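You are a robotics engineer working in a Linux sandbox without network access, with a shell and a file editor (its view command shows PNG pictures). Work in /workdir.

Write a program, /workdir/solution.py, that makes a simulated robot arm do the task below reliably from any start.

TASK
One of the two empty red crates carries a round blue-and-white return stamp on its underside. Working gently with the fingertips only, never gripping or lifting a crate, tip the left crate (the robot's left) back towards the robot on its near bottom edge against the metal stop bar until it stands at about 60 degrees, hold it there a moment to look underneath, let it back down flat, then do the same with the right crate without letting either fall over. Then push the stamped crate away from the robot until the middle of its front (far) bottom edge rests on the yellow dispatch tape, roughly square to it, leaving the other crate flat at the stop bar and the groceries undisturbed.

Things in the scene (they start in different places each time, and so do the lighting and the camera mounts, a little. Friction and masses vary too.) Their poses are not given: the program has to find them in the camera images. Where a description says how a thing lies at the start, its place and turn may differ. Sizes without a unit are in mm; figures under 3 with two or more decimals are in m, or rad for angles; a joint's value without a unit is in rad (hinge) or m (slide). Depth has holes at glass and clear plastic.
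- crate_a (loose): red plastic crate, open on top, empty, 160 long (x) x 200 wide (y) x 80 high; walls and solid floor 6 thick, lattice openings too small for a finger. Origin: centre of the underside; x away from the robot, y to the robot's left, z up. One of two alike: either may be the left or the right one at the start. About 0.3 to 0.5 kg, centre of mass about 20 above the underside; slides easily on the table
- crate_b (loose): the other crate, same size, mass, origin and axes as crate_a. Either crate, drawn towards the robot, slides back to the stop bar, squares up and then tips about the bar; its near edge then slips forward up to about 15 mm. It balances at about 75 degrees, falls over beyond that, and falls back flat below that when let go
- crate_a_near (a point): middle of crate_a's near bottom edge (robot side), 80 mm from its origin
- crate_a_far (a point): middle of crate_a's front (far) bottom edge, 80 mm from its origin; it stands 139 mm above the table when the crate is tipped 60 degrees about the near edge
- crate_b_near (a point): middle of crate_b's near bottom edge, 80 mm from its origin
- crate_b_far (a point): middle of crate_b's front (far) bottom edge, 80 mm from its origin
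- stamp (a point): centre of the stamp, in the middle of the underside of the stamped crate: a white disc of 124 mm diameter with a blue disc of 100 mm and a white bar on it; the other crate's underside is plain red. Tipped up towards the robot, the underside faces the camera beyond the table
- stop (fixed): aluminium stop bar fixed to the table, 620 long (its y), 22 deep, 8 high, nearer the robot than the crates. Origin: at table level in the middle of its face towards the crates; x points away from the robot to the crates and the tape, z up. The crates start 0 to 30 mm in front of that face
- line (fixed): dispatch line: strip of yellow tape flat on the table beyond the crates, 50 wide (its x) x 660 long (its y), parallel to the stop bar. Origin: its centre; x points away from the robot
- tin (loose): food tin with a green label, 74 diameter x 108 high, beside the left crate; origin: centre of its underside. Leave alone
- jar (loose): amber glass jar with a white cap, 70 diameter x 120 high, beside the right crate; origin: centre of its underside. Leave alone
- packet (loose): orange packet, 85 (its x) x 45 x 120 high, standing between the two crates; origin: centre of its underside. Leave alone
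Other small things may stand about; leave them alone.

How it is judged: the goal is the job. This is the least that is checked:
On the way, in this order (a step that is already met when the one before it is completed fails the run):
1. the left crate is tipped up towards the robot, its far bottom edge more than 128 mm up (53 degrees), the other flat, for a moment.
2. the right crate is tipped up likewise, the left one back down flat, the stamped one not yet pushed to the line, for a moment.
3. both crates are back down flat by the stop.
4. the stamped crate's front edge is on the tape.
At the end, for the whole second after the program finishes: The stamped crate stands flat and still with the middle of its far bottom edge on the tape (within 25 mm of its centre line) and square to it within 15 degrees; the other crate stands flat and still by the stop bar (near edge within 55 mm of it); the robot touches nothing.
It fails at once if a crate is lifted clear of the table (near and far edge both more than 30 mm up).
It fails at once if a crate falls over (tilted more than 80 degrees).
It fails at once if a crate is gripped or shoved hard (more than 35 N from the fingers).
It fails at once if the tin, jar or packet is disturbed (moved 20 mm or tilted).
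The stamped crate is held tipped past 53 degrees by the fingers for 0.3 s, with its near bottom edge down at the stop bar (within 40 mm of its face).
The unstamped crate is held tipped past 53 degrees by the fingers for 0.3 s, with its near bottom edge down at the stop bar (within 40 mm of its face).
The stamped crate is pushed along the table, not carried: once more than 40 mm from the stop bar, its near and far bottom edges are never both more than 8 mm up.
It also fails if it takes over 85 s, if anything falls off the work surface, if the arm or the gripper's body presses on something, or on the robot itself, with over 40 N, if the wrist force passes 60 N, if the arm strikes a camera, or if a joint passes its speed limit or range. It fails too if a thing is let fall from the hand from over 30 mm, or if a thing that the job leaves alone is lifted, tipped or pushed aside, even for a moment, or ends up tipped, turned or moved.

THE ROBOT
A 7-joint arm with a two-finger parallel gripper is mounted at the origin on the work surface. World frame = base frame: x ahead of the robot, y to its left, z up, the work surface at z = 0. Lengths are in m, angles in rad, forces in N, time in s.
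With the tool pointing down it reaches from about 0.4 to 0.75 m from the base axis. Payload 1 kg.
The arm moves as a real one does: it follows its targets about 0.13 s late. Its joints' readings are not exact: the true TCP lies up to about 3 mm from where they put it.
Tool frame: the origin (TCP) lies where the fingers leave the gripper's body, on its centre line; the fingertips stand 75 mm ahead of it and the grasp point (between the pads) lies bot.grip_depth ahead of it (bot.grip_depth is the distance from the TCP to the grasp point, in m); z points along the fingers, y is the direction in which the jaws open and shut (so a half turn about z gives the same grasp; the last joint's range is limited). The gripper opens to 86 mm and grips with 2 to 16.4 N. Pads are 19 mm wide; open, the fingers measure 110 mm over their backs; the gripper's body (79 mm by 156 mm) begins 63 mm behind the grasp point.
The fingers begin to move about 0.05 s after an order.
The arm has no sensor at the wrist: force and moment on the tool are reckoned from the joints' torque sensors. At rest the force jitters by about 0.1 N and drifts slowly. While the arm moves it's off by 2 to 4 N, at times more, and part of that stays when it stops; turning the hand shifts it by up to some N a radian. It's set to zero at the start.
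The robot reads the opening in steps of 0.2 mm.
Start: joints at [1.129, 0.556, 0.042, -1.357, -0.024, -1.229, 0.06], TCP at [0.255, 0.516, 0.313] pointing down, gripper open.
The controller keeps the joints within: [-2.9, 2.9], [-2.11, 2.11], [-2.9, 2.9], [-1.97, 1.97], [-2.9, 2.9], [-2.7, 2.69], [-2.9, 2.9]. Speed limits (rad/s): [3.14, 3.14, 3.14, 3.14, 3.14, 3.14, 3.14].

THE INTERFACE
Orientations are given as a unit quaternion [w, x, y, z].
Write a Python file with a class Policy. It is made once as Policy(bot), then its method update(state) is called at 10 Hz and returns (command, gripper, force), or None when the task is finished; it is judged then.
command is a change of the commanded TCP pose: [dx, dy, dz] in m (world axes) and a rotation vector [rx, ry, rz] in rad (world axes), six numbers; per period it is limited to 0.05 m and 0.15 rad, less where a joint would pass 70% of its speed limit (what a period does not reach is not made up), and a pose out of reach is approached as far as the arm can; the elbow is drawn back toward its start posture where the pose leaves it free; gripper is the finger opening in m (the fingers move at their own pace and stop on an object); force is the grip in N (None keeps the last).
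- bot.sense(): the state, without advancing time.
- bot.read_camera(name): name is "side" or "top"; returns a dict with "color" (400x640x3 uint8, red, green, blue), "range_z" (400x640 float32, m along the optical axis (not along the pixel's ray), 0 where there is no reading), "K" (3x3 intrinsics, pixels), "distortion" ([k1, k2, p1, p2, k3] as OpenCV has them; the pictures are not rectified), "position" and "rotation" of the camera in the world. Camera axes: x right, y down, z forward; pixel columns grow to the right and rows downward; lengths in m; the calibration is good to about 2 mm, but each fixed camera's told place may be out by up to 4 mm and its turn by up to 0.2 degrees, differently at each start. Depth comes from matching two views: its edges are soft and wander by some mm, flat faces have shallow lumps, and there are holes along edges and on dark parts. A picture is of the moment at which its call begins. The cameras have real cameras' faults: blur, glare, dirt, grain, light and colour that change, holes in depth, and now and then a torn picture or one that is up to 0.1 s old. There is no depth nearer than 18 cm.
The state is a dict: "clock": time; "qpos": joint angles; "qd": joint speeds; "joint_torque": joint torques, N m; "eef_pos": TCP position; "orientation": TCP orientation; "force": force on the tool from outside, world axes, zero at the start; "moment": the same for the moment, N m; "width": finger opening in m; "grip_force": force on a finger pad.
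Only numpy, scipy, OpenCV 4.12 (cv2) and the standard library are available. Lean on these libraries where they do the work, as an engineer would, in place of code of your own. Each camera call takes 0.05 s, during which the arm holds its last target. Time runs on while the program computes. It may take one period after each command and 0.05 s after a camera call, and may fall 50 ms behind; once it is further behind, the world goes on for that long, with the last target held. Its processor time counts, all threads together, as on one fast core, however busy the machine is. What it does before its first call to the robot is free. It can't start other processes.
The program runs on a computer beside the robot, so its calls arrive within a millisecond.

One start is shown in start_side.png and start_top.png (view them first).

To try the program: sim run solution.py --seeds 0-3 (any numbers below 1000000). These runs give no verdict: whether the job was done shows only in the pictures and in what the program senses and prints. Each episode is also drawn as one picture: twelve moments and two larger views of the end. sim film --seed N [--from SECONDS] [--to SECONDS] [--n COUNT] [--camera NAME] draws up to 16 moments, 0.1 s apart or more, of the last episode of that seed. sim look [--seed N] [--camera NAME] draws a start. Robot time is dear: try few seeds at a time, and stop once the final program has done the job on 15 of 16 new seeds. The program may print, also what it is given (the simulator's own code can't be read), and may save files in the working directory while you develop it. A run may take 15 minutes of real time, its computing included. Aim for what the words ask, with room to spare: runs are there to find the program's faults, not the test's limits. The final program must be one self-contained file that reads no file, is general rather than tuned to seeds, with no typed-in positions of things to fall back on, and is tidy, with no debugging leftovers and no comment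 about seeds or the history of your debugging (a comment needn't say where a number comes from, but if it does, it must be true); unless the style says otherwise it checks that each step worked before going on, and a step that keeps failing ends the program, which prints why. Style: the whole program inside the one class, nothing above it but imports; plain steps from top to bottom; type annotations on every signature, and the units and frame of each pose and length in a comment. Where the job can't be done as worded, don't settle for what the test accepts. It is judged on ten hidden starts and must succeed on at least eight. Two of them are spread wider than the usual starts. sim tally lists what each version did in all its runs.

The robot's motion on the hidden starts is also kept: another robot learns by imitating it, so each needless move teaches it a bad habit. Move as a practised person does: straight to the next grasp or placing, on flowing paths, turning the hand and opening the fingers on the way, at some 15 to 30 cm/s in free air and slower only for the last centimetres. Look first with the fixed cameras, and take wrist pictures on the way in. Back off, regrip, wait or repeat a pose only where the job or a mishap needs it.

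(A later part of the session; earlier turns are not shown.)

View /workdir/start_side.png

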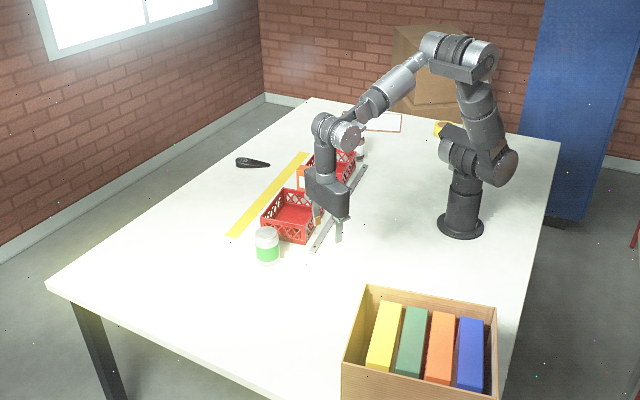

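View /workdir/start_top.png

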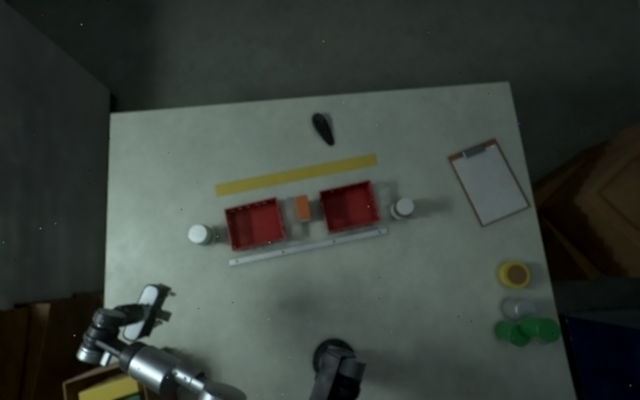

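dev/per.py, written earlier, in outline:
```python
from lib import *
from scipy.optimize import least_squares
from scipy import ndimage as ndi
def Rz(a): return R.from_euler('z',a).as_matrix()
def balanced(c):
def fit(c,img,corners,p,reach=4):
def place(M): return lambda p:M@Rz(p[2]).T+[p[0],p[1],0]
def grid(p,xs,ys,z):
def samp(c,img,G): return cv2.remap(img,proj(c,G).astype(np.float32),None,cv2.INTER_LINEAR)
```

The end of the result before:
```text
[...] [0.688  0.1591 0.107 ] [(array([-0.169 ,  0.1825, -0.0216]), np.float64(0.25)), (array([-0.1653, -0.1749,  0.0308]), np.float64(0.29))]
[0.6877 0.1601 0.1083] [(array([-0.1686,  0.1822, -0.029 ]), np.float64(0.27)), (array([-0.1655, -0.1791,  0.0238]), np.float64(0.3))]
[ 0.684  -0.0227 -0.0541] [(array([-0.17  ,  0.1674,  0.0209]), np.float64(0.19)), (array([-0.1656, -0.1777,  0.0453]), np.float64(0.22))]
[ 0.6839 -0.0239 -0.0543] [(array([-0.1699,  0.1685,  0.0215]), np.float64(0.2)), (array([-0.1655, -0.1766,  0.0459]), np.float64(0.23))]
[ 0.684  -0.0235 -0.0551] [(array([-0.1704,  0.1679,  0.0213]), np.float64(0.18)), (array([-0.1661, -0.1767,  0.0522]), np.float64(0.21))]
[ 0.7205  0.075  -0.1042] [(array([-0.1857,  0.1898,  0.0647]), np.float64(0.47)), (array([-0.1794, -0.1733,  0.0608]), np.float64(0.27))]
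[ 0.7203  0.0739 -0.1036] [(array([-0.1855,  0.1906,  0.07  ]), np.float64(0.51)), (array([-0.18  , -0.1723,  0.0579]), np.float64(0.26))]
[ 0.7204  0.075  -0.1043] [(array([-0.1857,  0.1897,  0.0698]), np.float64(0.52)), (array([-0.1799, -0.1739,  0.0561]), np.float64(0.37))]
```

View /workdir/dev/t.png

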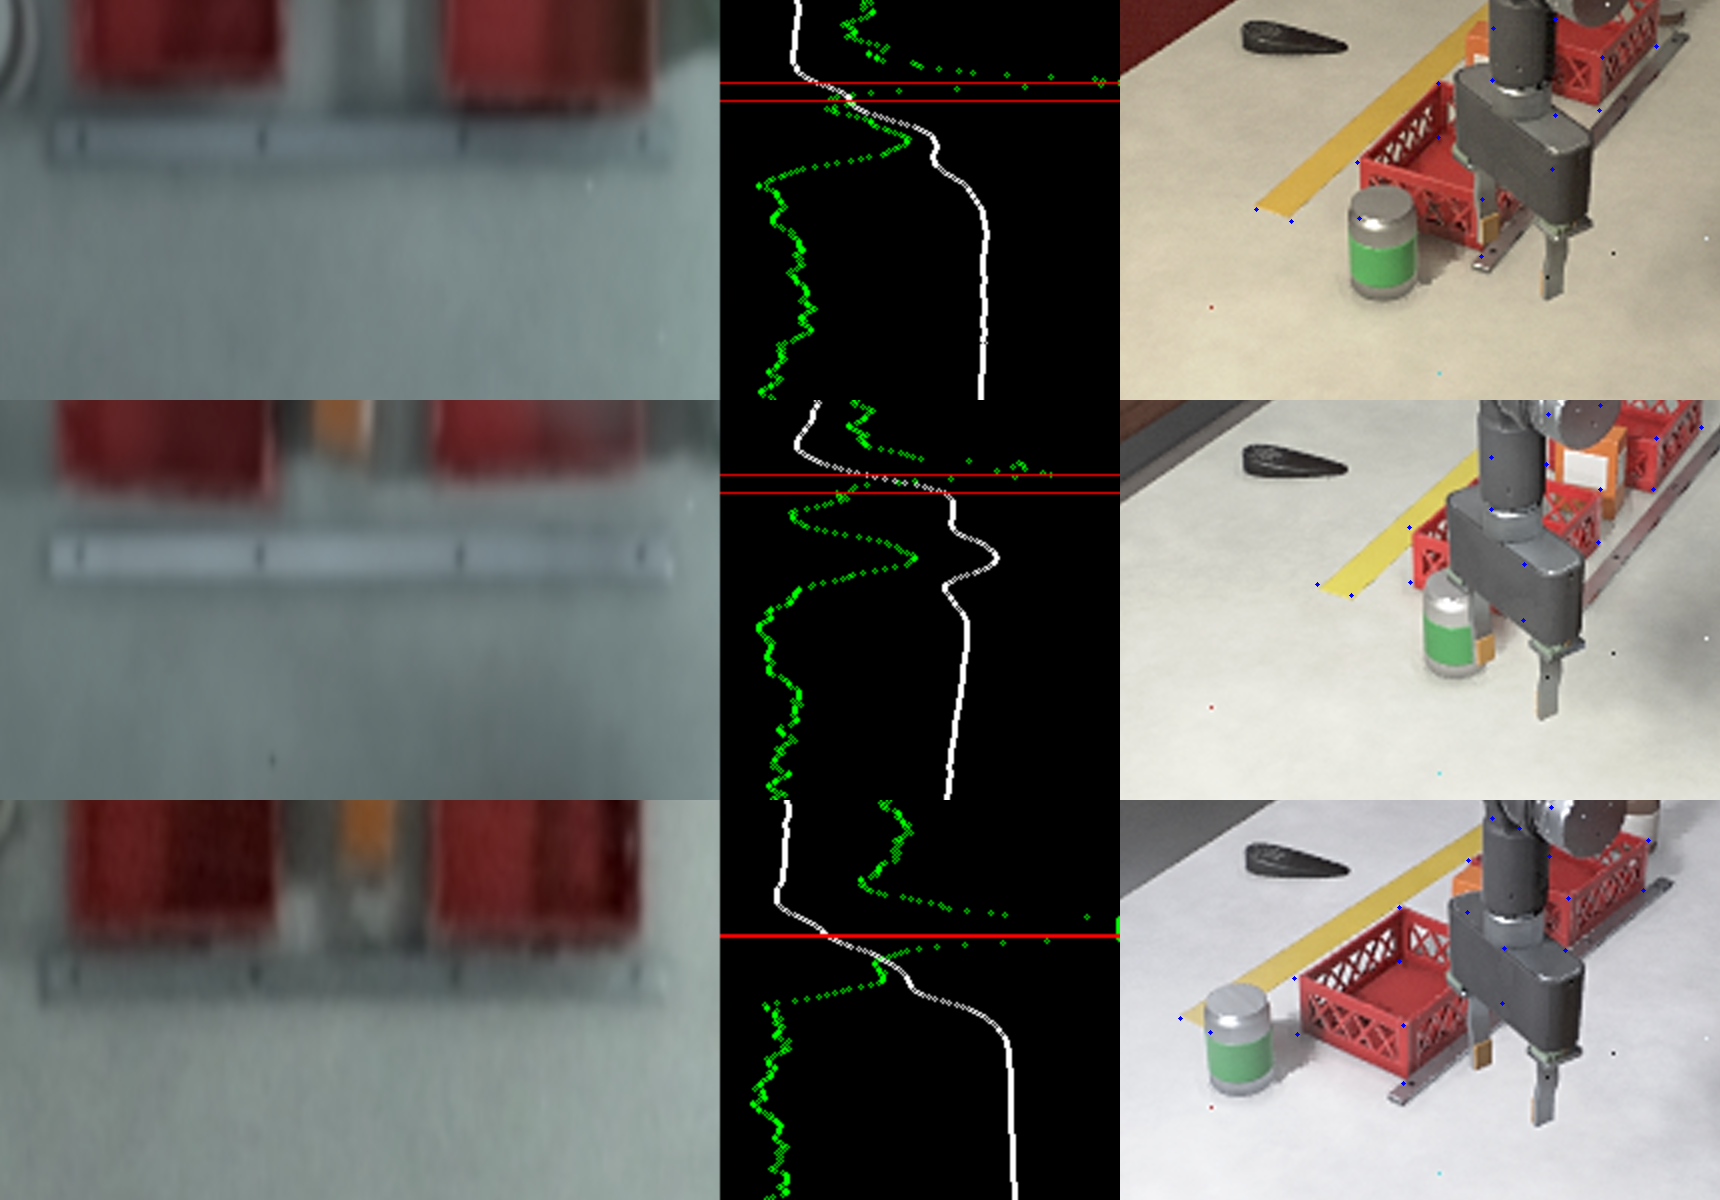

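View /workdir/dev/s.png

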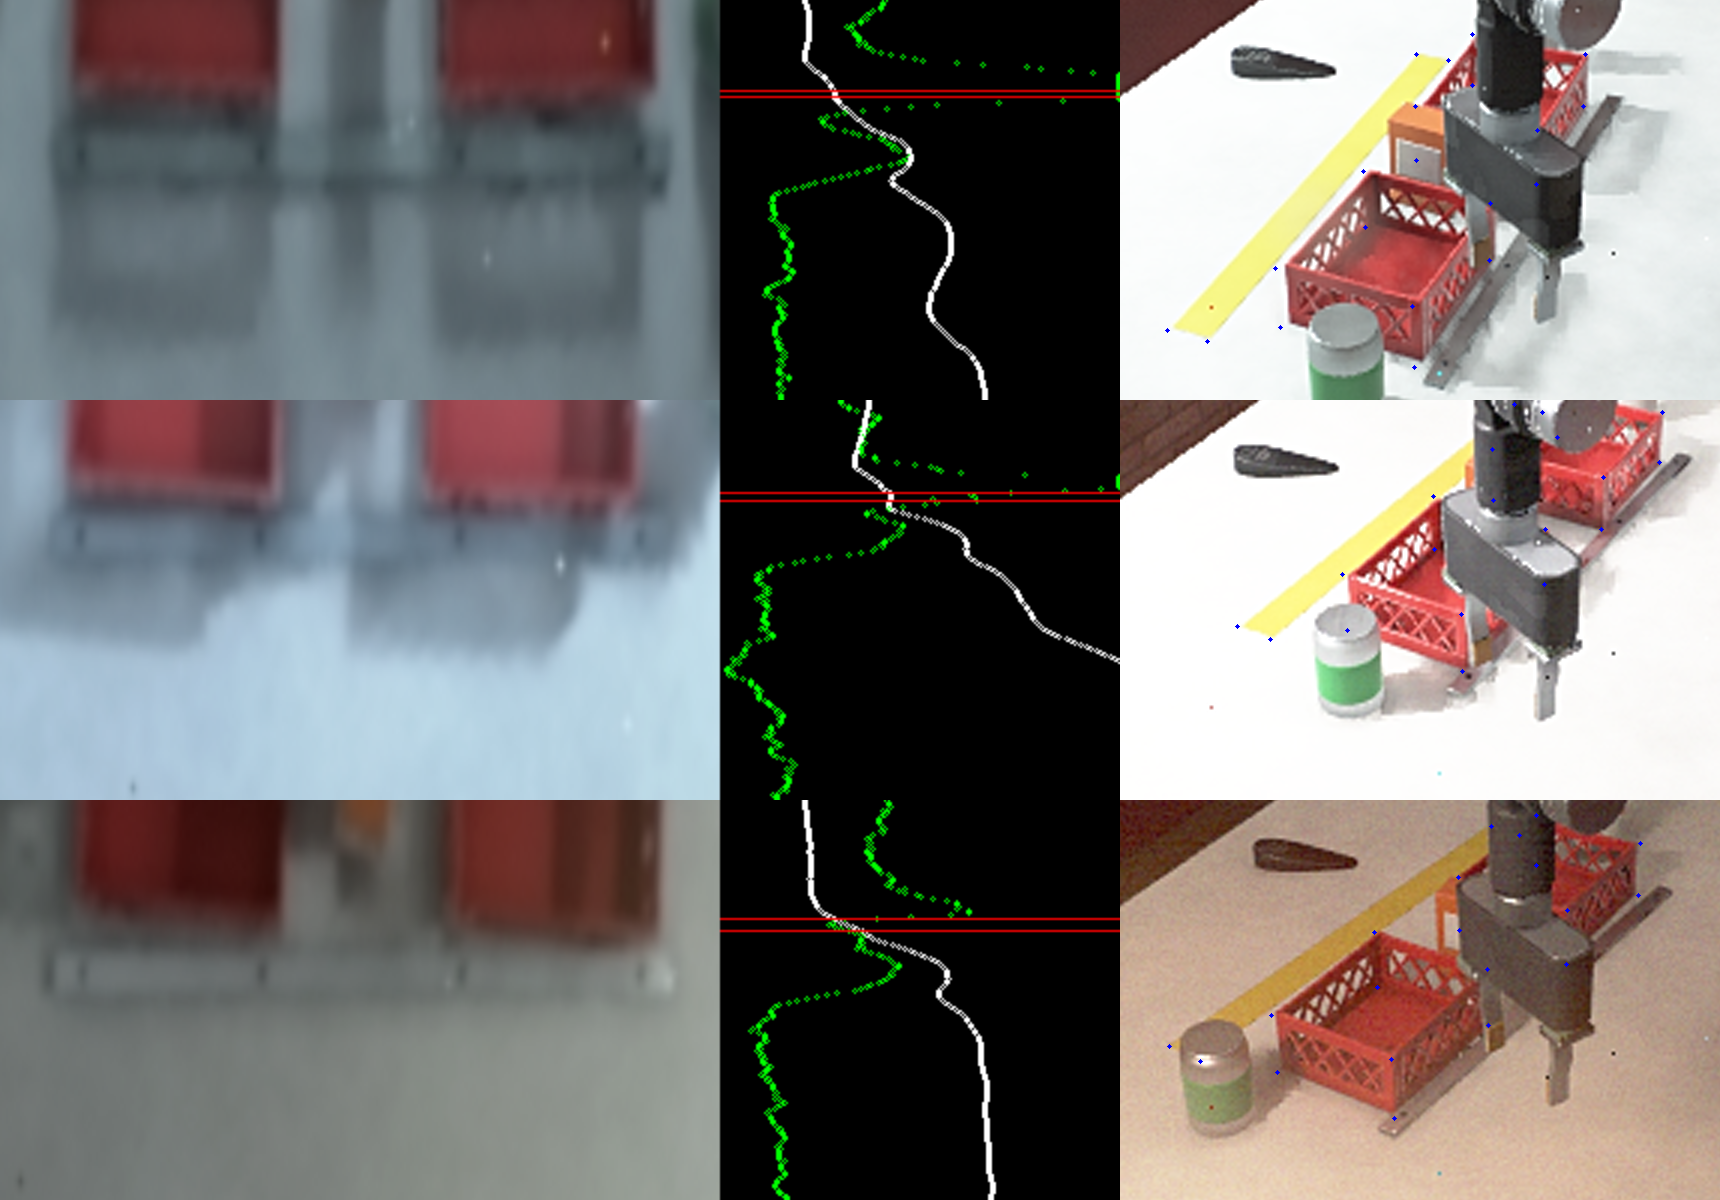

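```bash
cd /workdir/dev; cat > base.py <<'E'
import sys,pickle; sys.path.insert(0,'/workdir/dev')
from per import *
class Base:
    def __init__(s,bot):
        s.bot=bot; s.log=[]; s.pics=[]; s.g=s.run(); s.w=.085; s.tag=''; s.p=None
    def update(s,st):
        s.st=st
        if s.p is None:
            s.p=st['eef_pos'].copy(); s.R=R.from_quat(st['orientation'],scalar_first=True)
        try: p,Rn=next(s.g)
        except StopIteration:
            pickle.dump((s.log,s.pics),open('/workdir/dev/%s.pkl'%s.name,'wb')); return None
        p=p-Rn.apply([0,0,.075])
        c=np.r_[p-s.p,(Rn*s.R.inv()).as_rotvec()]; s.p=p; s.R=Rn
        s.log.append(dict(st,cmd=s.tip(),tag=s.tag,tip=s.mtip()))
        return c,s.w,2.
    def tip(s): return s.p+s.R.apply([0,0,.075])
    def mtip(s): return s.st['eef_pos']+R.from_quat(s.st['orientation'],scalar_first=True).apply([0,0,.075])
    def hand(s,yaw,lean=0): return R.from_euler('ZYX',[yaw,lean,np.pi])
    def go(s,p,Rn=None,T=1):
        p0=s.tip();R0=s.R; rv=((Rn or R0)*R0.inv()).as_rotvec(); n=int(round(T*10))
        for i in range(1,n+1):
            u=(1-np.cos(np.pi*i/n))/2
            yield p0+(np.array(p)-p0)*u, R.from_rotvec(rv*u)*R0
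    def wait(s,T):
        for i in range(int(T*10)): yield s.tip(),s.R
    def snap(s,tag): s.pics.append((tag,s.st,s.bot.read_camera('top'),s.bot.read_camera('side')))
E
cat > e1.py <<'E'
import sys; sys.path.insert(0,'/workdir/dev')
from base import *
class Policy(Base):
    name='e1'
    def run(s):
        s.tag='rest'; yield from s.wait(.6)
        s.tag='a'; yield from s.go([.5,.2,.2],s.hand(0),2); yield from s.wait(.6)
        s.tag='b'; yield from s.go([.72,.2,.15],s.hand(0,-.15),1.5); yield from s.wait(.6); s.snap('b')
        s.tag='c'; yield from s.go([.5,.55,.15],s.hand(.4,.3),2); yield from s.wait(.3)
        s.tag='d'; yield from s.go([.2,.55,.02],s.hand(.3),2); yield from s.wait(.6); s.snap('d')
        s.tag='press'; f0=s.st['force'][2]
        while s.st['force'][2]-f0<18 and s.tip()[2]>-.03: yield s.tip()-[0,0,.0008],s.R
        yield from s.wait(1.5); s.tag='up'
        yield from s.go([.2,.55,.06],None,1)
        s.tag='e'; yield from s.go([.35,.35,.2],s.hand(0),1.5)
        s.tag='e'; yield from s.go([.32,.1,.06],s.hand(0),2.5);yield from s.wait(.6); s.snap('e')
E
cd ..; sim run dev/e1.py --seeds 0; cd dev; cat > pl.py <<'E'
import pickle,sys,numpy as np
np.set_printoptions(precision=1,suppress=True,linewidth=200,floatmode='fixed')
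L,_=pickle.load(open(sys.argv[1]+'.pkl','rb'))
for i,l in enumerate(L):
    if len(sys.argv)>2 and l['tag'] not in sys.argv[2].split(','): continue
    print('%.2f'%l['clock'],l['tag'],l['cmd']*1e3,(l['tip']-l['cmd'])*1e3,l['force'],' '.join('%.2f'%q for q in l['qpos']))
E
python3 pl.py e1
```

```text
seed 0: ran (20.7 s)
  peaks (forces smoothed over 0.04 s; joint_speed as a share of its limit): {'wrist_N': 22.82, 'joint_speed': 0.7}
seed 0 drawn, picture: /workdir/pics/film_7_0.png
1 run
0.00 rest [252.9 515.2 231.6] [0.0 0.0 0.0] [0.0 0.0 0.0] 1.13 0.57 0.04 -1.36 -0.02 -1.23 0.06
0.10 rest [252.9 515.2 231.6] [0.5 0.4 1.1] [ 0.1 -0.4  1.1] 1.13 0.57 0.04 -1.36 -0.02 -1.23 0.06
0.20 rest [252.9 515.2 231.6] [0.1 0.3 0.3] [-1.4 -0.1  0.1] 1.13 0.57 0.04 -1.36 -0.02 -1.23 0.06
0.30 rest [252.9 515.2 231.6] [0.5 0.5 1.0] [-1.0 -1.2  0.9] 1.13 0.57 0.04 -1.36 -0.02 -1.23 0.06
0.40 rest [252.9 515.2 231.6] [0.3 0.4 0.5] [-0.7 -1.0  0.7] 1.13 0.57 0.04 -1.36 -0.02 -1.23 0.06
0.50 rest [252.9 515.2 231.6] [0.4 0.5 0.8] [-0.8 -1.3 -0.0] 1.13 0.57 0.04 -1.36 -0.02 -1.23 0.06
0.60 a [254.4 513.3 231.4] [-1.3  2.3  0.8] [-0.7 -1.2 -0.3] 1.13 0.57 0.04 -1.36 -0.02 -1.23 0.06
0.70 a [258.9 507.5 230.8] [-5.7  8.1  1.5] [-0.7 -0.9 -0.1] 1.13 0.57 0.04 -1.36 -0.02 -1.23 0.06
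0.80 a [266.4 498.1 229.8] [-13.1  17.8   2.6] [-0.8  0.5 -0.3] 1.13 0.57 0.04 -1.36 -0.02 -1.23 0.06
0.90 a [276.5 485.1 228.5] [-18.7  27.3   6.5] [-0.7  1.9 -0.1] 1.12 0.56 0.04 -1.36 -0.02 -1.22 0.07
1.00 a [289.1 469.1 226.9] [-22.4  32.5   8.7] [-0.6  1.4 -0.3] 1.11 0.55 0.02 -1.38 -0.01 -1.21 0.08
1.10 a [303.8 450.3 225.1] [-27.3  38.2  10.1] [-0.3  1.3 -0.1] 1.10 0.54 0.00 -1.40 -0.00 -1.20 0.09
1.20 a [320.4 429.2 222.9] [-31.3  43.2  11.1] [ 1.0  1.5 -0.3] 1.08 0.53 -0.02 -1.43 0.01 -1.19 0.10
1.30 a [338.3 406.3 220.7] [-34.4  47.3  11.8] [-0.3  0.9  0.6] 1.05 0.52 -0.04 -1.45 0.02 -1.17 0.12
1.40 a [357.1 382.3 218.2] [-36.9  50.6  12.2] [ 0.9  2.1 -0.1] 1.02 0.51 -0.06 -1.47 0.03 -1.16 0.13
1.50 a [376.4 357.6 215.8] [-38.6  52.7  12.5] [1.3 1.8 0.2] 0.99 0.50 -0.09 -1.49 0.04 -1.14 0.15
1.60 a [395.8 333.0 213.3] [-39.2  53.5  12.7] [ 2.3  1.1 -0.9] 0.95 0.50 -0.11 -1.51 0.06 -1.13 0.17
1.70 a [414.6 308.9 210.9] [-38.9  53.0  12.9] [ 1.7 -1.1  0.1] 0.91 0.50 -0.14 -1.52 0.07 -1.12 0.18
1.80 a [432.5 286.1 208.6] [-37.5  51.2  14.4] [ 3.0 -2.1 -0.2] 0.86 0.50 -0.16 -1.53 0.08 -1.11 0.20
1.90 a [449.1 265.0 206.5] [-34.7  48.2  16.8] [ 3.8 -2.5  0.8] 0.82 0.50 -0.18 -1.53 0.09 -1.10 0.22
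2.00 a [463.8 246.2 204.6] [-33.2  42.6  15.2] [ 2.7 -1.6 -0.8] 0.77 0.51 -0.20 -1.53 0.10 -1.10 0.23
2.10 a [476.4 230.1 203.0] [-30.8  36.0  13.2] [ 3.2 -2.9 -0.5] 0.73 0.52 -0.21 -1.53 0.11 -1.10 0.25
2.20 a [486.5 217.2 201.7] [-25.7  29.7  12.7] [ 2.9 -1.7  0.1] 0.68 0.53 -0.22 -1.52 0.12 -1.10 0.27
2.30 a [494.0 207.7 200.8] [-20.1  22.6  11.9] [ 3.9 -2.2  0.1] 0.65 0.54 -0.22 -1.51 0.12 -1.10 0.28
2.40 a [498.5 201.9 200.2] [-13.7  14.8  11.1] [ 4.4 -3.1 -0.5] 0.61 0.55 -0.23 -1.49 0.13 -1.10 0.30
2.50 a [500.0 200.0 200.0] [-6.4  7.1 10.0] [ 5.1 -4.2 -0.8] 0.59 0.56 -0.23 -1.48 0.13 -1.10 0.31
2.60 a [500.0 200.0 200.0] [-0.9 -0.1  8.6] [ 5.0 -3.9 -0.4] 0.57 0.57 -0.23 -1.48 0.13 -1.10 0.32
2.70 a [500.0 200.0 200.0] [ 1.5 -2.8  7.9] [ 4.5 -4.4 -0.4] 0.56 0.57 -0.22 -1.47 0.13 -1.10 0.32
2.80 a [500.0 200.0 200.0] [ 1.5 -0.8  7.1] [ 4.6 -4.6  0.1] 0.56 0.57 -0.21 -1.47 0.12 -1.10 0.33
2.90 a [500.0 200.0 200.0] [ 1.9 -0.3  6.4] [ 4.9 -5.0  0.4] 0.56 0.57 -0.20 -1.47 0.12 -1.10 0.33
3.00 a [500.0 200.0 200.0] [ 2.6 -0.1  6.0] [ 5.2 -4.7  0.4] 0.55 0.57 -0.20 -1.47 0.11 -1.10 0.34
3.10 a [500.0 200.0 200.0] [3.0 0.2 5.4] [ 6.1 -4.1  0.1] 0.55 0.57 -0.19 -1.47 0.11 -1.10 0.34
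3.20 b [502.4 200.0 199.5] [ 0.3 -0.1  6.1] [ 5.4 -4.8  0.1] 0.54 0.57 -0.18 -1.48 0.10 -1.10 0.34
3.30 b [509.5 200.0 197.8] [-6.7 -0.3  8.3] [ 5.1 -4.4  0.3] 0.54 0.56 -0.18 -1.48 0.10 -1.10 0.35
3.40 b [521.0 200.0 195.2] [-16.7  -0.5  10.7] [ 4.1 -4.3  0.8] 0.53 0.56 -0.17 -1.48 0.09 -1.10 0.35
3.50 b [536.4 200.0 191.7] [-28.3  -1.7  14.4] [ 2.5 -3.6  0.4] 0.52 0.57 -0.16 -1.47 0.09 -1.10 0.35
3.60 b [555.0 200.0 187.5] [-34.0  -1.0  17.8] [ 3.4 -5.3 -0.4] 0.51 0.58 -0.15 -1.45 0.08 -1.09 0.35
3.70 b [576.0 200.0 182.7] [-40.5  -0.7  17.7] [ 4.0 -4.2  0.2] 0.49 0.61 -0.14 -1.42 0.07 -1.09 0.35
3.80 b [598.5 200.0 177.6] [-45.2  -0.8  18.1] [ 3.6 -5.1  1.0] 0.47 0.63 -0.13 -1.38 0.06 -1.09 0.35
3.90 b [621.5 200.0 172.4] [-47.8  -1.0  18.5] [ 3.9 -4.5  0.3] 0.45 0.67 -0.11 -1.33 0.05 -1.09 0.35
4.00 b [644.0 200.0 167.3] [-48.0  -0.9  18.3] [ 3.3 -3.2  0.8] 0.43 0.70 -0.10 -1.28 0.04 -1.09 0.34
4.10 b [665.0 200.0 162.5] [-45.7  -0.7  17.6] [ 4.2 -5.1  0.7] 0.41 0.74 -0.08 -1.23 0.02 -1.09 0.34
4.20 b [683.6 200.0 158.3] [-42.0  -0.9  16.3] [ 4.4 -4.1  1.7] 0.39 0.78 -0.06 -1.17 0.01 -1.10 0.34
4.30 b [699.0 200.0 154.8] [-36.4  -1.1  14.5] [ 5.1 -4.4 -0.6] 0.37 0.81 -0.05 -1.11 -0.01 -1.10 0.34
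4.40 b [710.5 200.0 152.2] [-29.0  -1.3  12.3] [ 4.0 -4.5  0.5] 0.35 0.85 -0.03 -1.06 -0.02 -1.11 0.34
4.50 b [717.6 200.0 150.5] [-20.3  -1.5   9.8] [ 4.6 -5.1  1.4] 0.34 0.88 -0.02 -1.01 -0.04 -1.12 0.35
4.60 b [720.0 200.0 150.0] [-10.6  -1.6   7.2] [ 4.4 -4.2  1.4] 0.33 0.90 -0.01 -0.97 -0.05 -1.13 0.35
4.70 b [720.0 200.0 150.0] [-2.9 -1.8  5.1] [ 4.5 -3.7  1.9] 0.32 0.92 0.00 -0.94 -0.06 -1.14 0.35
4.80 b [720.0 200.0 150.0] [ 0.7 -1.6  5.2] [ 4.0 -4.2  0.5] 0.32 0.92 0.01 -0.93 -0.07 -1.14 0.35
4.90 b [720.0 200.0 150.0] [ 1.8 -0.8  6.4] [ 4.1 -4.4  0.6] 0.32 0.92 0.02 -0.93 -0.07 -1.14 0.35
5.00 b [720.0 200.0 150.0] [ 1.7 -0.3  5.7] [ 3.5 -4.6  0.2] 0.32 0.92 0.02 -0.93 -0.08 -1.14 0.35
5.10 b [720.0 200.0 150.0] [ 2.2 -0.3  5.9] [ 3.8 -4.8  0.9] 0.31 0.92 0.02 -0.93 -0.08 -1.14 0.36
5.20 b [720.0 200.0 150.0] [ 2.4 -0.3  5.5] [ 3.2 -5.2  1.2] 0.31 0.92 0.03 -0.93 -0.08 -1.14 0.36
5.30 c [718.6 202.2 150.0] [ 4.1 -2.4  5.5] [ 4.2 -4.7  1.2] 0.31 0.92 0.03 -0.93 -0.09 -1.14 0.36
5.50 c [714.6 208.6 150.0] [ 8.0 -9.0  5.5] [ 4.2 -5.0  0.4] 0.31 0.92 0.03 -0.93 -0.09 -1.14 0.36
5.60 c [708.0 219.1 150.0] [ 13.6 -18.6   6.7] [ 4.2 -4.5  1.0] 0.31 0.92 0.04 -0.93 -0.09 -1.14 0.36
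5.70 c [699.0 233.4 150.0] [ 19.6 -30.9   6.9] [ 5.8 -6.2  0.0] 0.31 0.92 0.04 -0.93 -0.10 -1.15 0.37
5.80 c [687.8 251.3 150.0] [ 23.6 -39.2   6.1] [ 4.8 -4.9  0.7] 0.32 0.92 0.05 -0.93 -0.10 -1.17 0.37
5.90 c [674.7 272.1 150.0] [ 25.5 -43.5   4.8] [ 3.7 -6.5  0.9] 0.34 0.92 0.06 -0.93 -0.11 -1.19 0.38
6.00 c [659.9 295.6 150.0] [ 30.7 -48.0   8.5] [ 6.1 -3.8 -0.4] 0.37 0.92 0.07 -0.92 -0.11 -1.22 0.39
6.10 c [644.0 320.9 150.0] [ 35.1 -52.8  12.3] [ 4.9 -3.7  1.0] 0.39 0.92 0.09 -0.90 -0.12 -1.26 0.40
6.20 c [627.2 347.6 150.0] [ 37.4 -56.3  12.4] [ 6.0 -4.6  0.4] 0.42 0.93 0.10 -0.88 -0.12 -1.30 0.41
6.30 c [610.0 375.0 150.0] [ 38.9 -58.5  12.2] [ 4.0 -4.0  0.3] 0.45 0.94 0.13 -0.84 -0.13 -1.36 0.42
6.40 c [592.8 402.4 150.0] [ 39.7 -59.4  12.3] [ 4.4 -4.3  0.2] 0.48 0.96 0.15 -0.80 -0.14 -1.41 0.43
6.50 c [576.0 429.1 150.0] [ 39.5 -58.7  12.3] [ 3.7 -4.6 -0.4] 0.52 0.98 0.18 -0.75 -0.15 -1.48 0.44
6.60 c [560.1 454.4 150.0] [ 38.4 -56.4  12.3] [ 4.6 -4.9 -0.3] 0.55 1.01 0.21 -0.68 -0.16 -1.55 0.46
6.70 c [545.3 477.9 150.0] [ 36.4 -52.7  12.5] [ 5.4 -2.9 -0.9] 0.59 1.05 0.25 -0.59 -0.18 -1.63 0.47
6.80 c [532.2 498.7 150.0] [ 33.8 -47.7  13.3] [ 3.1 -2.7 -1.7] 0.62 1.10 0.30 -0.48 -0.21 -1.72 0.47
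6.90 c [521.0 516.6 150.0] [ 30.6 -40.7  11.7] [ 4.1 -3.0  2.6] 0.66 1.16 0.38 -0.34 -0.29 -1.83 0.48
7.00 c [512.0 530.9 150.0] [ 25.9 -39.9   5.5] [ 2.8 -1.8 -2.7] 0.66 1.19 0.56 -0.29 -0.44 -1.89 0.49
7.10 c [505.4 541.4 150.0] [ 27.4 -44.2   4.1] [ 3.2 -1.9 -0.7] 0.64 1.20 0.77 -0.28 -0.63 -1.94 0.51
7.20 c [501.4 547.8 150.0] [ 27.9 -45.2   2.7] [ 4.6 -1.3 -1.3] 0.62 1.20 0.98 -0.28 -0.82 -1.98 0.53
7.30 c [500.0 550.0 150.0] [ 25.3 -43.1  -1.0] [ 4.2 -4.5 -1.7] 0.59 1.22 1.20 -0.30 -1.01 -2.02 0.54
7.40 c [500.0 550.0 150.0] [ 21.5 -39.0  -4.3] [ 4.1 -3.1 -1.3] 0.56 1.24 1.41 -0.32 -1.20 -2.06 0.55
7.50 c [500.0 550.0 150.0] [ 19.2 -36.3  -5.9] [ 4.7 -2.1 -1.0] 0.54 1.27 1.58 -0.33 -1.35 -2.09 0.56
7.60 c [500.0 550.0 150.0] [ 19.7 -36.7  -5.8] [ 5.0 -1.7 -1.8] 0.53 1.28 1.64 -0.34 -1.40 -2.10 0.57
7.70 d [498.2 550.0 149.2] [ 22.0 -37.6  -4.3] [ 4.7 -1.8 -1.9] 0.53 1.28 1.64 -0.34 -1.41 -2.11 0.57
7.80 d [492.7 550.0 146.8] [ 24.4 -35.7  -3.8] [ 3.1 -2.5 -0.2] 0.52 1.28 1.63 -0.36 -1.39 -2.10 0.58
7.90 d [483.7 550.0 142.9] [ 31.4 -34.2  -7.0] [ 4.2 -1.6 -2.1] 0.51 1.26 1.52 -0.42 -1.26 -2.06 0.62
8.00 d [471.4 550.0 137.6] [ 41.2 -34.4  -1.3] [ 4.0 -2.1 -0.3] 0.48 1.23 1.39 -0.53 -1.10 -2.00 0.68
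8.10 d [456.1 550.0 131.0] [ 49.2 -34.9   2.6] [ 5.1 -1.2 -1.1] 0.45 1.19 1.30 -0.65 -0.98 -1.92 0.74
8.20 d [438.2 550.0 123.2] [ 55.9 -35.7   5.1] [ 4.2 -2.4 -0.3] 0.42 1.15 1.23 -0.78 -0.89 -1.84 0.80
8.30 d [418.1 550.0 114.5] [ 61.1 -35.9   7.6] [ 4.5 -2.1 -0.9] 0.41 1.10 1.17 -0.90 -0.82 -1.75 0.85
8.40 d [396.4 550.0 105.1] [ 65.0 -35.9   9.7] [ 3.6 -1.6 -0.8] 0.40 1.06 1.11 -1.02 -0.76 -1.65 0.90
8.50 d [373.5 550.0  95.2] [ 67.8 -35.9  11.3] [ 4.7 -0.7 -1.0] 0.40 1.01 1.06 -1.13 -0.71 -1.55 0.95
8.60 d [350.0 550.0  85.0] [ 72.2 -38.1  12.5] [ 5.3 -4.0 -1.2] 0.41 0.97 1.01 -1.23 -0.67 -1.45 1.00
8.70 d [326.5 550.0  74.8] [ 73.7 -38.8  13.0] [ 4.4 -2.3  0.3] 0.43 0.93 0.95 -1.33 -0.64 -1.35 1.04
8.80 d [303.6 550.0  64.9] [ 71.9 -38.0  13.1] [ 4.9 -1.9 -0.9] 0.46 0.89 0.90 -1.42 -0.62 -1.25 1.09
8.90 d [281.9 550.0  55.5] [ 70.1 -38.1  12.6] [ 4.3 -3.8 -0.8] 0.50 0.85 0.85 -1.51 -0.60 -1.16 1.14
9.00 d [261.8 550.0  46.8] [ 67.0 -38.1  11.6] [ 3.5 -3.1  0.3] 0.55 0.83 0.80 -1.58 -0.59 -1.08 1.18
9.10 d [243.9 550.0  39.0] [ 62.4 -37.9  10.0] [ 4.6 -2.4 -1.1] 0.60 0.80 0.74 -1.64 -0.59 -1.00 1.23
9.20 d [228.6 550.0  32.4] [ 57.0 -37.8   8.0] [ 4.5 -3.1  0.3] 0.66 0.79 0.69 -1.69 -0.59 -0.93 1.28
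9.30 d [216.3 550.0  27.1] [ 50.6 -37.8   5.5] [ 4.7 -2.7 -0.2] 0.71 0.77 0.64 -1.73 -0.59 -0.87 1.32
9.40 d [207.3 550.0  23.2] [ 43.4 -37.7   2.7] [ 3.4 -3.4 -0.0] 0.77 0.77 0.60 -1.76 -0.59 -0.82 1.36
9.50 d [201.8 550.0  20.8] [ 35.7 -37.7  -0.5] [ 4.9 -2.1 -0.7] 0.82 0.76 0.56 -1.78 -0.58 -0.78 1.39
9.60 d [200.0 550.0  20.0] [ 27.6 -37.7  -3.8] [ 4.1 -3.6  0.8] 0.86 0.76 0.52 -1.80 -0.58 -0.74 1.41
9.70 d [200.0 550.0  20.0] [ 21.1 -37.7  -6.6] [ 4.5 -3.8 -0.0] 0.89 0.76 0.49 -1.80 -0.57 -0.72 1.42
9.80 d [200.0 550.0  20.0] [ 19.1 -38.2  -7.8] [ 4.8 -2.8  0.9] 0.91 0.76 0.46 -1.80 -0.55 -0.71 1.42
9.90 d [200.0 550.0  20.0] [ 19.1 -41.3  -9.0] [ 4.0 -2.7  1.7] 0.93 0.76 0.44 -1.80 -0.54 -0.70 1.40
10.00 d [200.0 550.0  20.0] [ 19.0 -42.4  -9.3] [ 3.5 -3.9  0.7] 0.94 0.76 0.42 -1.80 -0.52 -0.70 1.39
10.10 d [200.0 550.0  20.0] [ 19.6 -40.5  -8.4] [ 4.2 -1.9  1.5] 0.95 0.76 0.41 -1.79 -0.50 -0.70 1.38
10.20 d [200.0 550.0  20.0] [ 19.8 -40.1  -8.0] [ 4.2 -2.6  0.4] 0.96 0.76 0.39 -1.79 -0.49 -0.69 1.36
10.30 press [200.0 550.0  19.2] [ 20.0 -39.4  -6.6] [ 4.7 -3.3  0.6] 0.97 0.76 0.38 -1.78 -0.47 -0.69 1.35
10.50 press [200.0 550.0  18.4] [ 20.1 -38.8  -5.2] [ 4.1 -2.3  0.2] 0.98 0.76 0.36 -1.77 -0.46 -0.69 1.33
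10.60 press [200.0 550.0  17.6] [ 20.9 -38.7  -4.0] [ 4.3 -2.8  0.7] 0.99 0.76 0.35 -1.77 -0.45 -0.68 1.33
10.70 press [200.0 550.0  16.8] [ 20.5 -38.0  -3.8] [ 4.7 -2.5  1.2] 1.00 0.76 0.33 -1.77 -0.43 -0.68 1.31
10.80 press [200.0 550.0  16.0] [ 20.1 -38.8  -5.0] [ 3.9 -2.5  1.2] 1.01 0.76 0.32 -1.76 -0.42 -0.68 1.30
10.90 press [200.0 550.0  15.2] [ 20.1 -39.0  -5.6] [ 4.1 -2.0  1.5] 1.02 0.77 0.31 -1.76 -0.41 -0.67 1.29
11.00 press [200.0 550.0  14.4] [ 19.9 -39.1  -6.0] [ 4.6 -2.1 -0.0] 1.03 0.77 0.30 -1.75 -0.40 -0.67 1.28
11.10 press [200.0 550.0  13.6] [ 19.9 -39.2  -6.2] [ 3.8 -3.1  0.1] 1.04 0.77 0.28 -1.75 -0.39 -0.67 1.27
11.20 press [200.0 550.0  12.8] [ 19.9 -39.2  -6.3] [ 3.5 -2.7 -0.2] 1.05 0.78 0.27 -1.75 -0.37 -0.67 1.26
11.30 press [200.0 550.0  12.0] [ 19.9 -39.2  -6.3] [ 2.8 -2.9  0.1] 1.05 0.78 0.26 -1.74 -0.36 -0.66 1.25
11.40 press [200.0 550.0  11.2] [ 19.9 -39.2  -6.3] [ 2.9 -2.8  0.5] 1.06 0.78 0.25 -1.74 -0.35 -0.66 1.25
11.50 press [200.0 550.0  10.4] [ 19.9 -39.3  -6.3] [ 3.2 -2.5 -0.2] 1.07 0.78 0.24 -1.74 -0.34 -0.66 1.24
11.60 press [200.0 550.0   9.6] [ 19.9 -39.3  -6.3] [ 3.4 -2.3  0.6] 1.07 0.79 0.23 -1.73 -0.33 -0.66 1.23
11.70 press [200.0 550.0   8.8] [ 19.9 -39.2  -5.9] [ 3.3 -3.3  2.9] 1.08 0.79 0.22 -1.73 -0.32 -0.65 1.22
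11.80 press [200.0 550.0   8.0] [ 20.0 -39.2  -5.2] [ 3.2 -4.7  7.8] 1.09 0.79 0.21 -1.73 -0.31 -0.65 1.21
11.90 press [200.0 550.0   7.2] [ 20.0 -39.2  -4.5] [ 2.8 -6.2 11.2] 1.09 0.79 0.20 -1.72 -0.30 -0.65 1.20
12.00 press [200.0 550.0   6.4] [ 20.1 -39.1  -3.7] [ 2.1 -7.3 14.9] 1.10 0.79 0.19 -1.72 -0.29 -0.65 1.19
12.10 press [200.0 550.0   5.6] [ 19.9 -38.5  -3.0] [ 1.2 -7.8 17.4] 1.11 0.80 0.18 -1.72 -0.28 -0.65 1.18
12.20 press [200.0 550.0   5.6] [ 19.7 -37.5  -3.1] [ 0.7 -7.6 19.5] 1.11 0.80 0.18 -1.71 -0.28 -0.65 1.18
12.30 press [200.0 550.0   5.6] [ 19.5 -36.7  -3.2] [-0.8 -7.1 21.2] 1.12 0.80 0.17 -1.71 -0.27 -0.65 1.17
12.40 press [200.0 550.0   5.6] [ 19.5 -36.4  -3.3] [-1.1 -7.1 22.2] 1.12 0.80 0.16 -1.71 -0.26 -0.65 1.16
12.50 press [200.0 550.0   5.6] [ 19.5 -36.5  -3.3] [-0.4 -7.2 22.1] 1.13 0.80 0.16 -1.70 -0.25 -0.65 1.15
12.60 press [200.0 550.0   5.6] [ 19.5 -36.5  -3.3] [-0.3 -7.2 22.0] 1.13 0.80 0.15 -1.70 -0.24 -0.65 1.15
12.70 press [200.0 550.0   5.6] [ 19.5 -36.5  -3.2] [-0.4 -6.9 21.8] 1.14 0.80 0.14 -1.70 -0.24 -0.65 1.14
12.80 press [200.0 550.0   5.6] [ 19.5 -36.5  -3.3] [-0.4 -6.8 22.0] 1.14 0.80 0.14 -1.70 -0.23 -0.65 1.14
12.90 press [200.0 550.0   5.6] [ 19.5 -36.5  -3.2] [-0.4 -6.8 22.0] 1.15 0.81 0.13 -1.69 -0.22 -0.65 1.13
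13.00 press [200.0 550.0   5.6] [ 19.5 -36.5  -3.3] [-0.3 -7.1 21.8] 1.15 0.81 0.12 -1.69 -0.21 -0.65 1.12
13.10 press [200.0 550.0   5.6] [ 19.5 -36.5  -3.3] [-0.3 -7.1 21.7] 1.15 0.81 0.12 -1.69 -0.21 -0.65 1.12
13.20 press [200.0 550.0   5.6] [ 19.5 -36.5  -3.3] [-0.2 -7.0 22.0] 1.16 0.81 0.11 -1.69 -0.20 -0.65 1.11
13.30 press [200.0 550.0   5.6] [ 19.5 -36.5  -3.3] [-0.4 -7.4 21.5] 1.16 0.81 0.11 -1.69 -0.19 -0.65 1.11
13.40 press [200.0 550.0   5.6] [ 19.4 -36.5  -3.3] [-0.7 -7.2 22.0] 1.16 0.81 0.10 -1.68 -0.19 -0.65 1.10
13.50 press [200.0 550.0   5.6] [ 19.4 -36.5  -3.3] [-0.6 -7.1 21.9] 1.17 0.81 0.10 -1.68 -0.18 -0.65 1.10
13.60 press [200.0 550.0   5.6] [ 19.4 -36.5  -3.3] [-0.7 -7.3 22.0] 1.17 0.81 0.09 -1.68 -0.18 -0.65 1.09
13.70 up [200.0 550.0   6.9] [ 19.4 -36.5  -4.6] [-0.5 -7.3 21.8] 1.17 0.81 0.09 -1.68 -0.17 -0.65 1.09
13.80 up [200.0 550.0  10.8] [ 19.4 -36.5  -8.5] [-0.2 -7.2 20.8] 1.18 0.81 0.09 -1.68 -0.17 -0.65 1.08
13.90 up [200.0 550.0  16.8] [ 19.5 -37.0 -14.4] [-0.3 -6.1 18.8] 1.18 0.81 0.08 -1.68 -0.16 -0.65 1.08
14.00 up [200.0 550.0  24.4] [ 19.9 -38.6 -21.8] [ 1.8 -5.1 15.0] 1.18 0.81 0.08 -1.68 -0.16 -0.65 1.08
14.10 up [200.0 550.0  32.8] [ 19.4 -39.8 -29.5] [ 3.9 -1.5  0.4] 1.18 0.81 0.08 -1.67 -0.15 -0.66 1.07
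14.20 up [200.0 550.0  41.2] [ 18.3 -41.5 -31.5] [ 3.3 -3.0 -1.3] 1.18 0.80 0.07 -1.67 -0.14 -0.67 1.07
14.30 up [200.0 550.0  48.8] [ 19.5 -39.7 -28.3] [ 3.7 -2.8 -0.3] 1.18 0.79 0.07 -1.67 -0.14 -0.69 1.06
14.40 up [200.0 550.0  54.8] [ 19.9 -39.4 -24.5] [ 4.9 -4.2  0.1] 1.18 0.77 0.07 -1.66 -0.13 -0.71 1.06
14.50 up [200.0 550.0  58.7] [ 19.9 -39.2 -20.0] [ 3.8 -2.0  0.6] 1.19 0.76 0.07 -1.66 -0.13 -0.72 1.05
14.60 up [200.0 550.0  60.0] [ 20.0 -39.1 -14.7] [ 4.4 -3.2 -0.8] 1.19 0.75 0.06 -1.66 -0.12 -0.74 1.05
14.70 e [201.6 547.8  61.5] [ 18.4 -36.9 -11.9] [ 4.2 -2.4 -1.0] 1.19 0.74 0.06 -1.65 -0.12 -0.75 1.04
14.80 e [206.5 541.4  66.1] [ 13.5 -30.7 -14.6] [ 4.2 -2.5 -0.8] 1.19 0.74 0.06 -1.65 -0.11 -0.75 1.04
14.90 e [214.3 530.9  73.4] [  6.8 -21.6 -20.0] [ 4.1 -2.8 -0.8] 1.19 0.73 0.05 -1.65 -0.11 -0.75 1.04
15.00 e [224.8 516.9  83.2] [ -0.7  -9.3 -24.3] [ 2.7 -1.0 -0.7] 1.19 0.72 0.05 -1.66 -0.10 -0.75 1.03
15.10 e [237.5 500.0  95.0] [ -6.3  -3.9 -29.8] [ 2.9 -1.1 -0.1] 1.17 0.70 0.04 -1.67 -0.09 -0.76 1.02
15.20 e [251.8 480.9 108.4] [ -8.9   0.0 -33.9] [ 3.9 -3.1  0.7] 1.15 0.68 0.03 -1.69 -0.08 -0.77 1.00
15.30 e [267.2 460.5 122.7] [-11.5   3.6 -36.7] [ 3.7 -3.2 -0.3] 1.12 0.65 0.02 -1.71 -0.07 -0.78 0.98
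15.40 e [282.8 439.5 137.3] [-12.7   5.5 -38.2] [ 3.7 -2.5 -0.8] 1.09 0.62 0.00 -1.73 -0.06 -0.79 0.96
15.50 e [298.2 419.1 151.6] [-12.8   5.7 -38.2] [ 4.1 -3.3 -0.3] 1.06 0.58 -0.01 -1.74 -0.05 -0.81 0.93
15.60 e [312.5 400.0 165.0] [-11.5   3.8 -36.9] [ 3.8 -3.2  0.4] 1.02 0.55 -0.02 -1.75 -0.04 -0.83 0.91
15.70 e [325.2 383.1 176.8] [ -8.8   0.1 -34.3] [ 4.3 -2.6  1.3] 0.98 0.52 -0.04 -1.75 -0.03 -0.86 0.88
15.80 e [335.7 369.1 186.6] [ -5.2  -5.9 -30.8] [ 4.6 -3.4 -0.2] 0.94 0.49 -0.05 -1.75 -0.02 -0.88 0.85
15.90 e [343.5 358.6 193.9] [ -2.0 -15.2 -27.5] [ 4.7 -3.5 -0.3] 0.91 0.47 -0.06 -1.75 -0.01 -0.91 0.83
16.00 e [348.4 352.2 198.5] [  3.3 -23.9 -22.3] [ 4.3 -4.7  0.8] 0.88 0.46 -0.07 -1.75 -0.01 -0.93 0.81
16.10 e [350.0 350.0 200.0] [ 10.7 -31.1 -15.7] [ 4.7 -4.2  0.2] 0.86 0.45 -0.08 -1.74 -0.00 -0.95 0.80
16.20 e [349.9 349.0 199.4] [ 16.3 -36.4 -10.4] [ 5.0 -5.1  0.3] 0.84 0.44 -0.08 -1.73 -0.00 -0.96 0.79
16.30 e [349.5 346.1 197.8] [ 19.1 -36.0  -6.7] [ 4.2 -4.4  0.3] 0.83 0.44 -0.09 -1.72 -0.00 -0.97 0.78
16.40 e [348.9 341.2 195.1] [ 19.9 -31.9  -3.9] [ 2.9 -4.2  0.1] 0.83 0.44 -0.09 -1.72 0.00 -0.97 0.78
16.50 e [348.1 334.5 191.3] [ 22.4 -25.9   0.1] [ 5.5 -2.9 -0.0] 0.83 0.44 -0.09 -1.73 0.00 -0.96 0.77
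16.60 e [347.1 326.1 186.6] [ 22.4 -22.7   1.9] [ 4.8 -3.0  0.8] 0.83 0.44 -0.09 -1.74 0.00 -0.95 0.77
16.70 e [345.9 316.1 181.0] [ 22.5 -19.8   3.4] [ 3.9 -3.0  0.6] 0.82 0.43 -0.10 -1.76 0.00 -0.93 0.76
16.80 e [344.6 304.7 174.6] [ 22.8 -16.8   5.0] [ 5.4 -3.9 -0.0] 0.81 0.43 -0.10 -1.78 0.01 -0.92 0.74
16.90 e [343.0 292.0 167.5] [ 23.1 -14.2   6.6] [ 6.2 -4.5  0.6] 0.80 0.43 -0.11 -1.81 0.01 -0.89 0.73
17.00 e [341.4 278.2 159.8] [ 23.4 -11.7   8.0] [ 5.3 -4.5  1.1] 0.79 0.42 -0.11 -1.84 0.01 -0.87 0.70
17.10 e [339.6 263.6 151.6] [23.7 -9.6  9.3] [ 5.6 -4.0 -0.1] 0.78 0.42 -0.12 -1.87 0.02 -0.84 0.68
17.20 e [337.8 248.4 143.1] [24.0 -7.8 10.4] [ 4.8 -4.1  0.1] 0.77 0.42 -0.14 -1.90 0.03 -0.80 0.65
17.30 e [335.9 232.8 134.4] [24.5 -6.3 12.8] [ 4.5 -3.2  0.4] 0.77 0.42 -0.16 -1.93 0.05 -0.77 0.61
17.40 e [334.1 217.2 125.6] [26.3 -6.7 15.2] [ 4.5 -4.5  0.5] 0.78 0.43 -0.22 -1.95 0.09 -0.74 0.54
17.50 e [332.2 201.6 116.9] [25.4 -6.4 14.7] [ 4.7 -4.8 -0.2] 0.82 0.46 -0.32 -1.96 0.18 -0.72 0.43
17.60 e [330.4 186.4 108.4] [25.1 -6.6 13.9] [ 4.3 -3.6 -0.7] 0.87 0.51 -0.43 -1.96 0.28 -0.70 0.30
17.70 e [328.6 171.8 100.2] [24.6 -7.1 12.9] [ 4.7 -2.6  0.8] 0.91 0.56 -0.54 -1.96 0.41 -0.69 0.16
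17.80 e [327.0 158.0  92.5] [25.2 -8.4 11.8] [ 5.0 -3.4  1.0] 0.94 0.63 -0.64 -1.96 0.54 -0.69 -0.00
17.90 e [325.4 145.3  85.4] [ 24.6 -10.4  10.4] [ 5.2 -3.5 -0.1] 0.95 0.69 -0.74 -1.96 0.68 -0.72 -0.17
18.00 e [324.1 133.9  79.0] [ 23.9 -12.9   8.8] [ 4.9 -3.2  1.4] 0.97 0.77 -0.84 -1.96 0.83 -0.76 -0.33
18.10 e [322.9 123.9  73.4] [ 23.0 -15.8   6.9] [ 4.4 -4.6  1.0] 0.97 0.86 -0.95 -1.96 0.97 -0.82 -0.50
18.20 e [321.9 115.5  68.7] [ 21.6 -18.8   5.1] [ 3.9 -4.9  0.1] 0.97 0.98 -1.07 -1.96 1.12 -0.93 -0.66
18.30 e [321.1 108.8  64.9] [ 20.3 -22.3   2.0] [ 6.2 -5.1  0.9] 0.97 1.13 -1.22 -1.96 1.28 -1.08 -0.81
18.40 e [320.5 103.9  62.2] [ 22.8 -27.1  -1.6] [ 5.5 -5.3  0.1] 0.95 1.27 -1.34 -1.96 1.38 -1.22 -0.92
18.50 e [320.1 101.0  60.6] [ 25.7 -30.2  -3.7] [ 4.5 -4.5  1.5] 0.92 1.34 -1.39 -1.96 1.44 -1.29 -0.98
18.60 e [320.0 100.0  60.0] [ 27.6 -33.0  -4.9] [ 4.7 -4.4  0.2] 0.91 1.37 -1.41 -1.96 1.46 -1.31 -1.01
18.70 e [320.0 100.0  60.0] [ 28.0 -35.9  -5.5] [ 4.3 -4.0 -0.2] 0.90 1.37 -1.41 -1.96 1.46 -1.32 -1.02
18.80 e [320.0 100.0  60.0] [ 27.9 -37.2  -5.9] [ 4.2 -3.5 -0.3] 0.89 1.38 -1.41 -1.97 1.47 -1.32 -1.03
18.90 e [320.0 100.0  60.0] [ 27.5 -37.6  -6.1] [ 5.2 -4.3 -0.2] 0.89 1.38 -1.42 -1.97 1.47 -1.33 -1.03
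19.00 e [320.0 100.0  60.0] [ 27.3 -37.8  -6.3] [ 5.1 -4.9 -0.0] 0.89 1.38 -1.42 -1.97 1.47 -1.33 -1.03
19.10 e [320.0 100.0  60.0] [ 27.1 -38.0  -6.4] [ 5.9 -4.5  0.2] 0.89 1.38 -1.42 -1.97 1.47 -1.33 -1.03
19.20 e [320.0 100.0  60.0] [ 27.0 -38.2  -6.5] [ 5.7 -4.2  0.1] 0.89 1.38 -1.42 -1.97 1.47 -1.33 -1.03
```

```bash
cd /workdir/dev; cat > kin.py <<'E'
from per import *
def fk(q,P,sg=(1,1,1,-1,1,1,1)):
    p=np.zeros((len(q),3)); M=R.identity(len(q))
    for i,ax in enumerate('zyzyzyz'):
        p=p+M.apply(P[i]); M=M*R.from_euler(ax,(sg[i]*q[:,i])[:,None])
    return p+M.apply(P[7]),M
if __name__=='__main__':
    L,_=pickle.load(open('e1.pkl','rb'))
    q=np.array([l['qpos'] for l in L]); p=np.array([l['eef_pos'] for l in L]); O=R.from_quat([l['orientation'] for l in L],scalar_first=True)
    for sg in[(1,1,1,-1,1,-1,1),(1,1,1,-1,1,1,1),(1,1,1,-1,-1,-1,1),(1,1,1,-1,1,-1,-1)]:
        _,M=fk(q,np.zeros((8,3)),sg); d=M.inv()*O; print(sg,d.mean().as_rotvec().round(3),(d*d.mean().inv()).magnitude().max())
    sg=(1,1,1,-1,1,-1,1)
    r=least_squares(lambda P:np.r_[(fk(q,P.reshape(8,3),sg)[0]-p).ravel(),P*1e-4],np.zeros(24)); print(r.x.reshape(8,3).round(4),abs(r.fun).max())
E
python3 kin.py
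```

View /workdir/pics/film_7_0.png

```text
(1, 1, 1, -1, 1, -1, 1) [-0.     0.     3.142] 7.179925043780122e-16
(1, 1, 1, -1, 1, 1, 1) [ 2.053 -1.494  1.85 ] 2.991624349606028
(1, 1, 1, -1, -1, -1, 1) [-0.358 -0.133  3.01 ] 2.8121636652159836
(1, 1, 1, -1, 1, -1, -1) [ 0.    -0.    -1.724] 3.046029574080967
[[ 0.     -0.      0.1411]
 [ 0.      0.0471  0.1411]
 [ 0.      0.0471  0.2266]
 [ 0.     -0.0363  0.2266]
 [ 0.     -0.0363  0.1759]
 [-0.     -0.0229  0.1759]
 [ 0.     -0.023   0.1172]
 [-0.      0.      0.1172]] 2.265650004207672e-05
```

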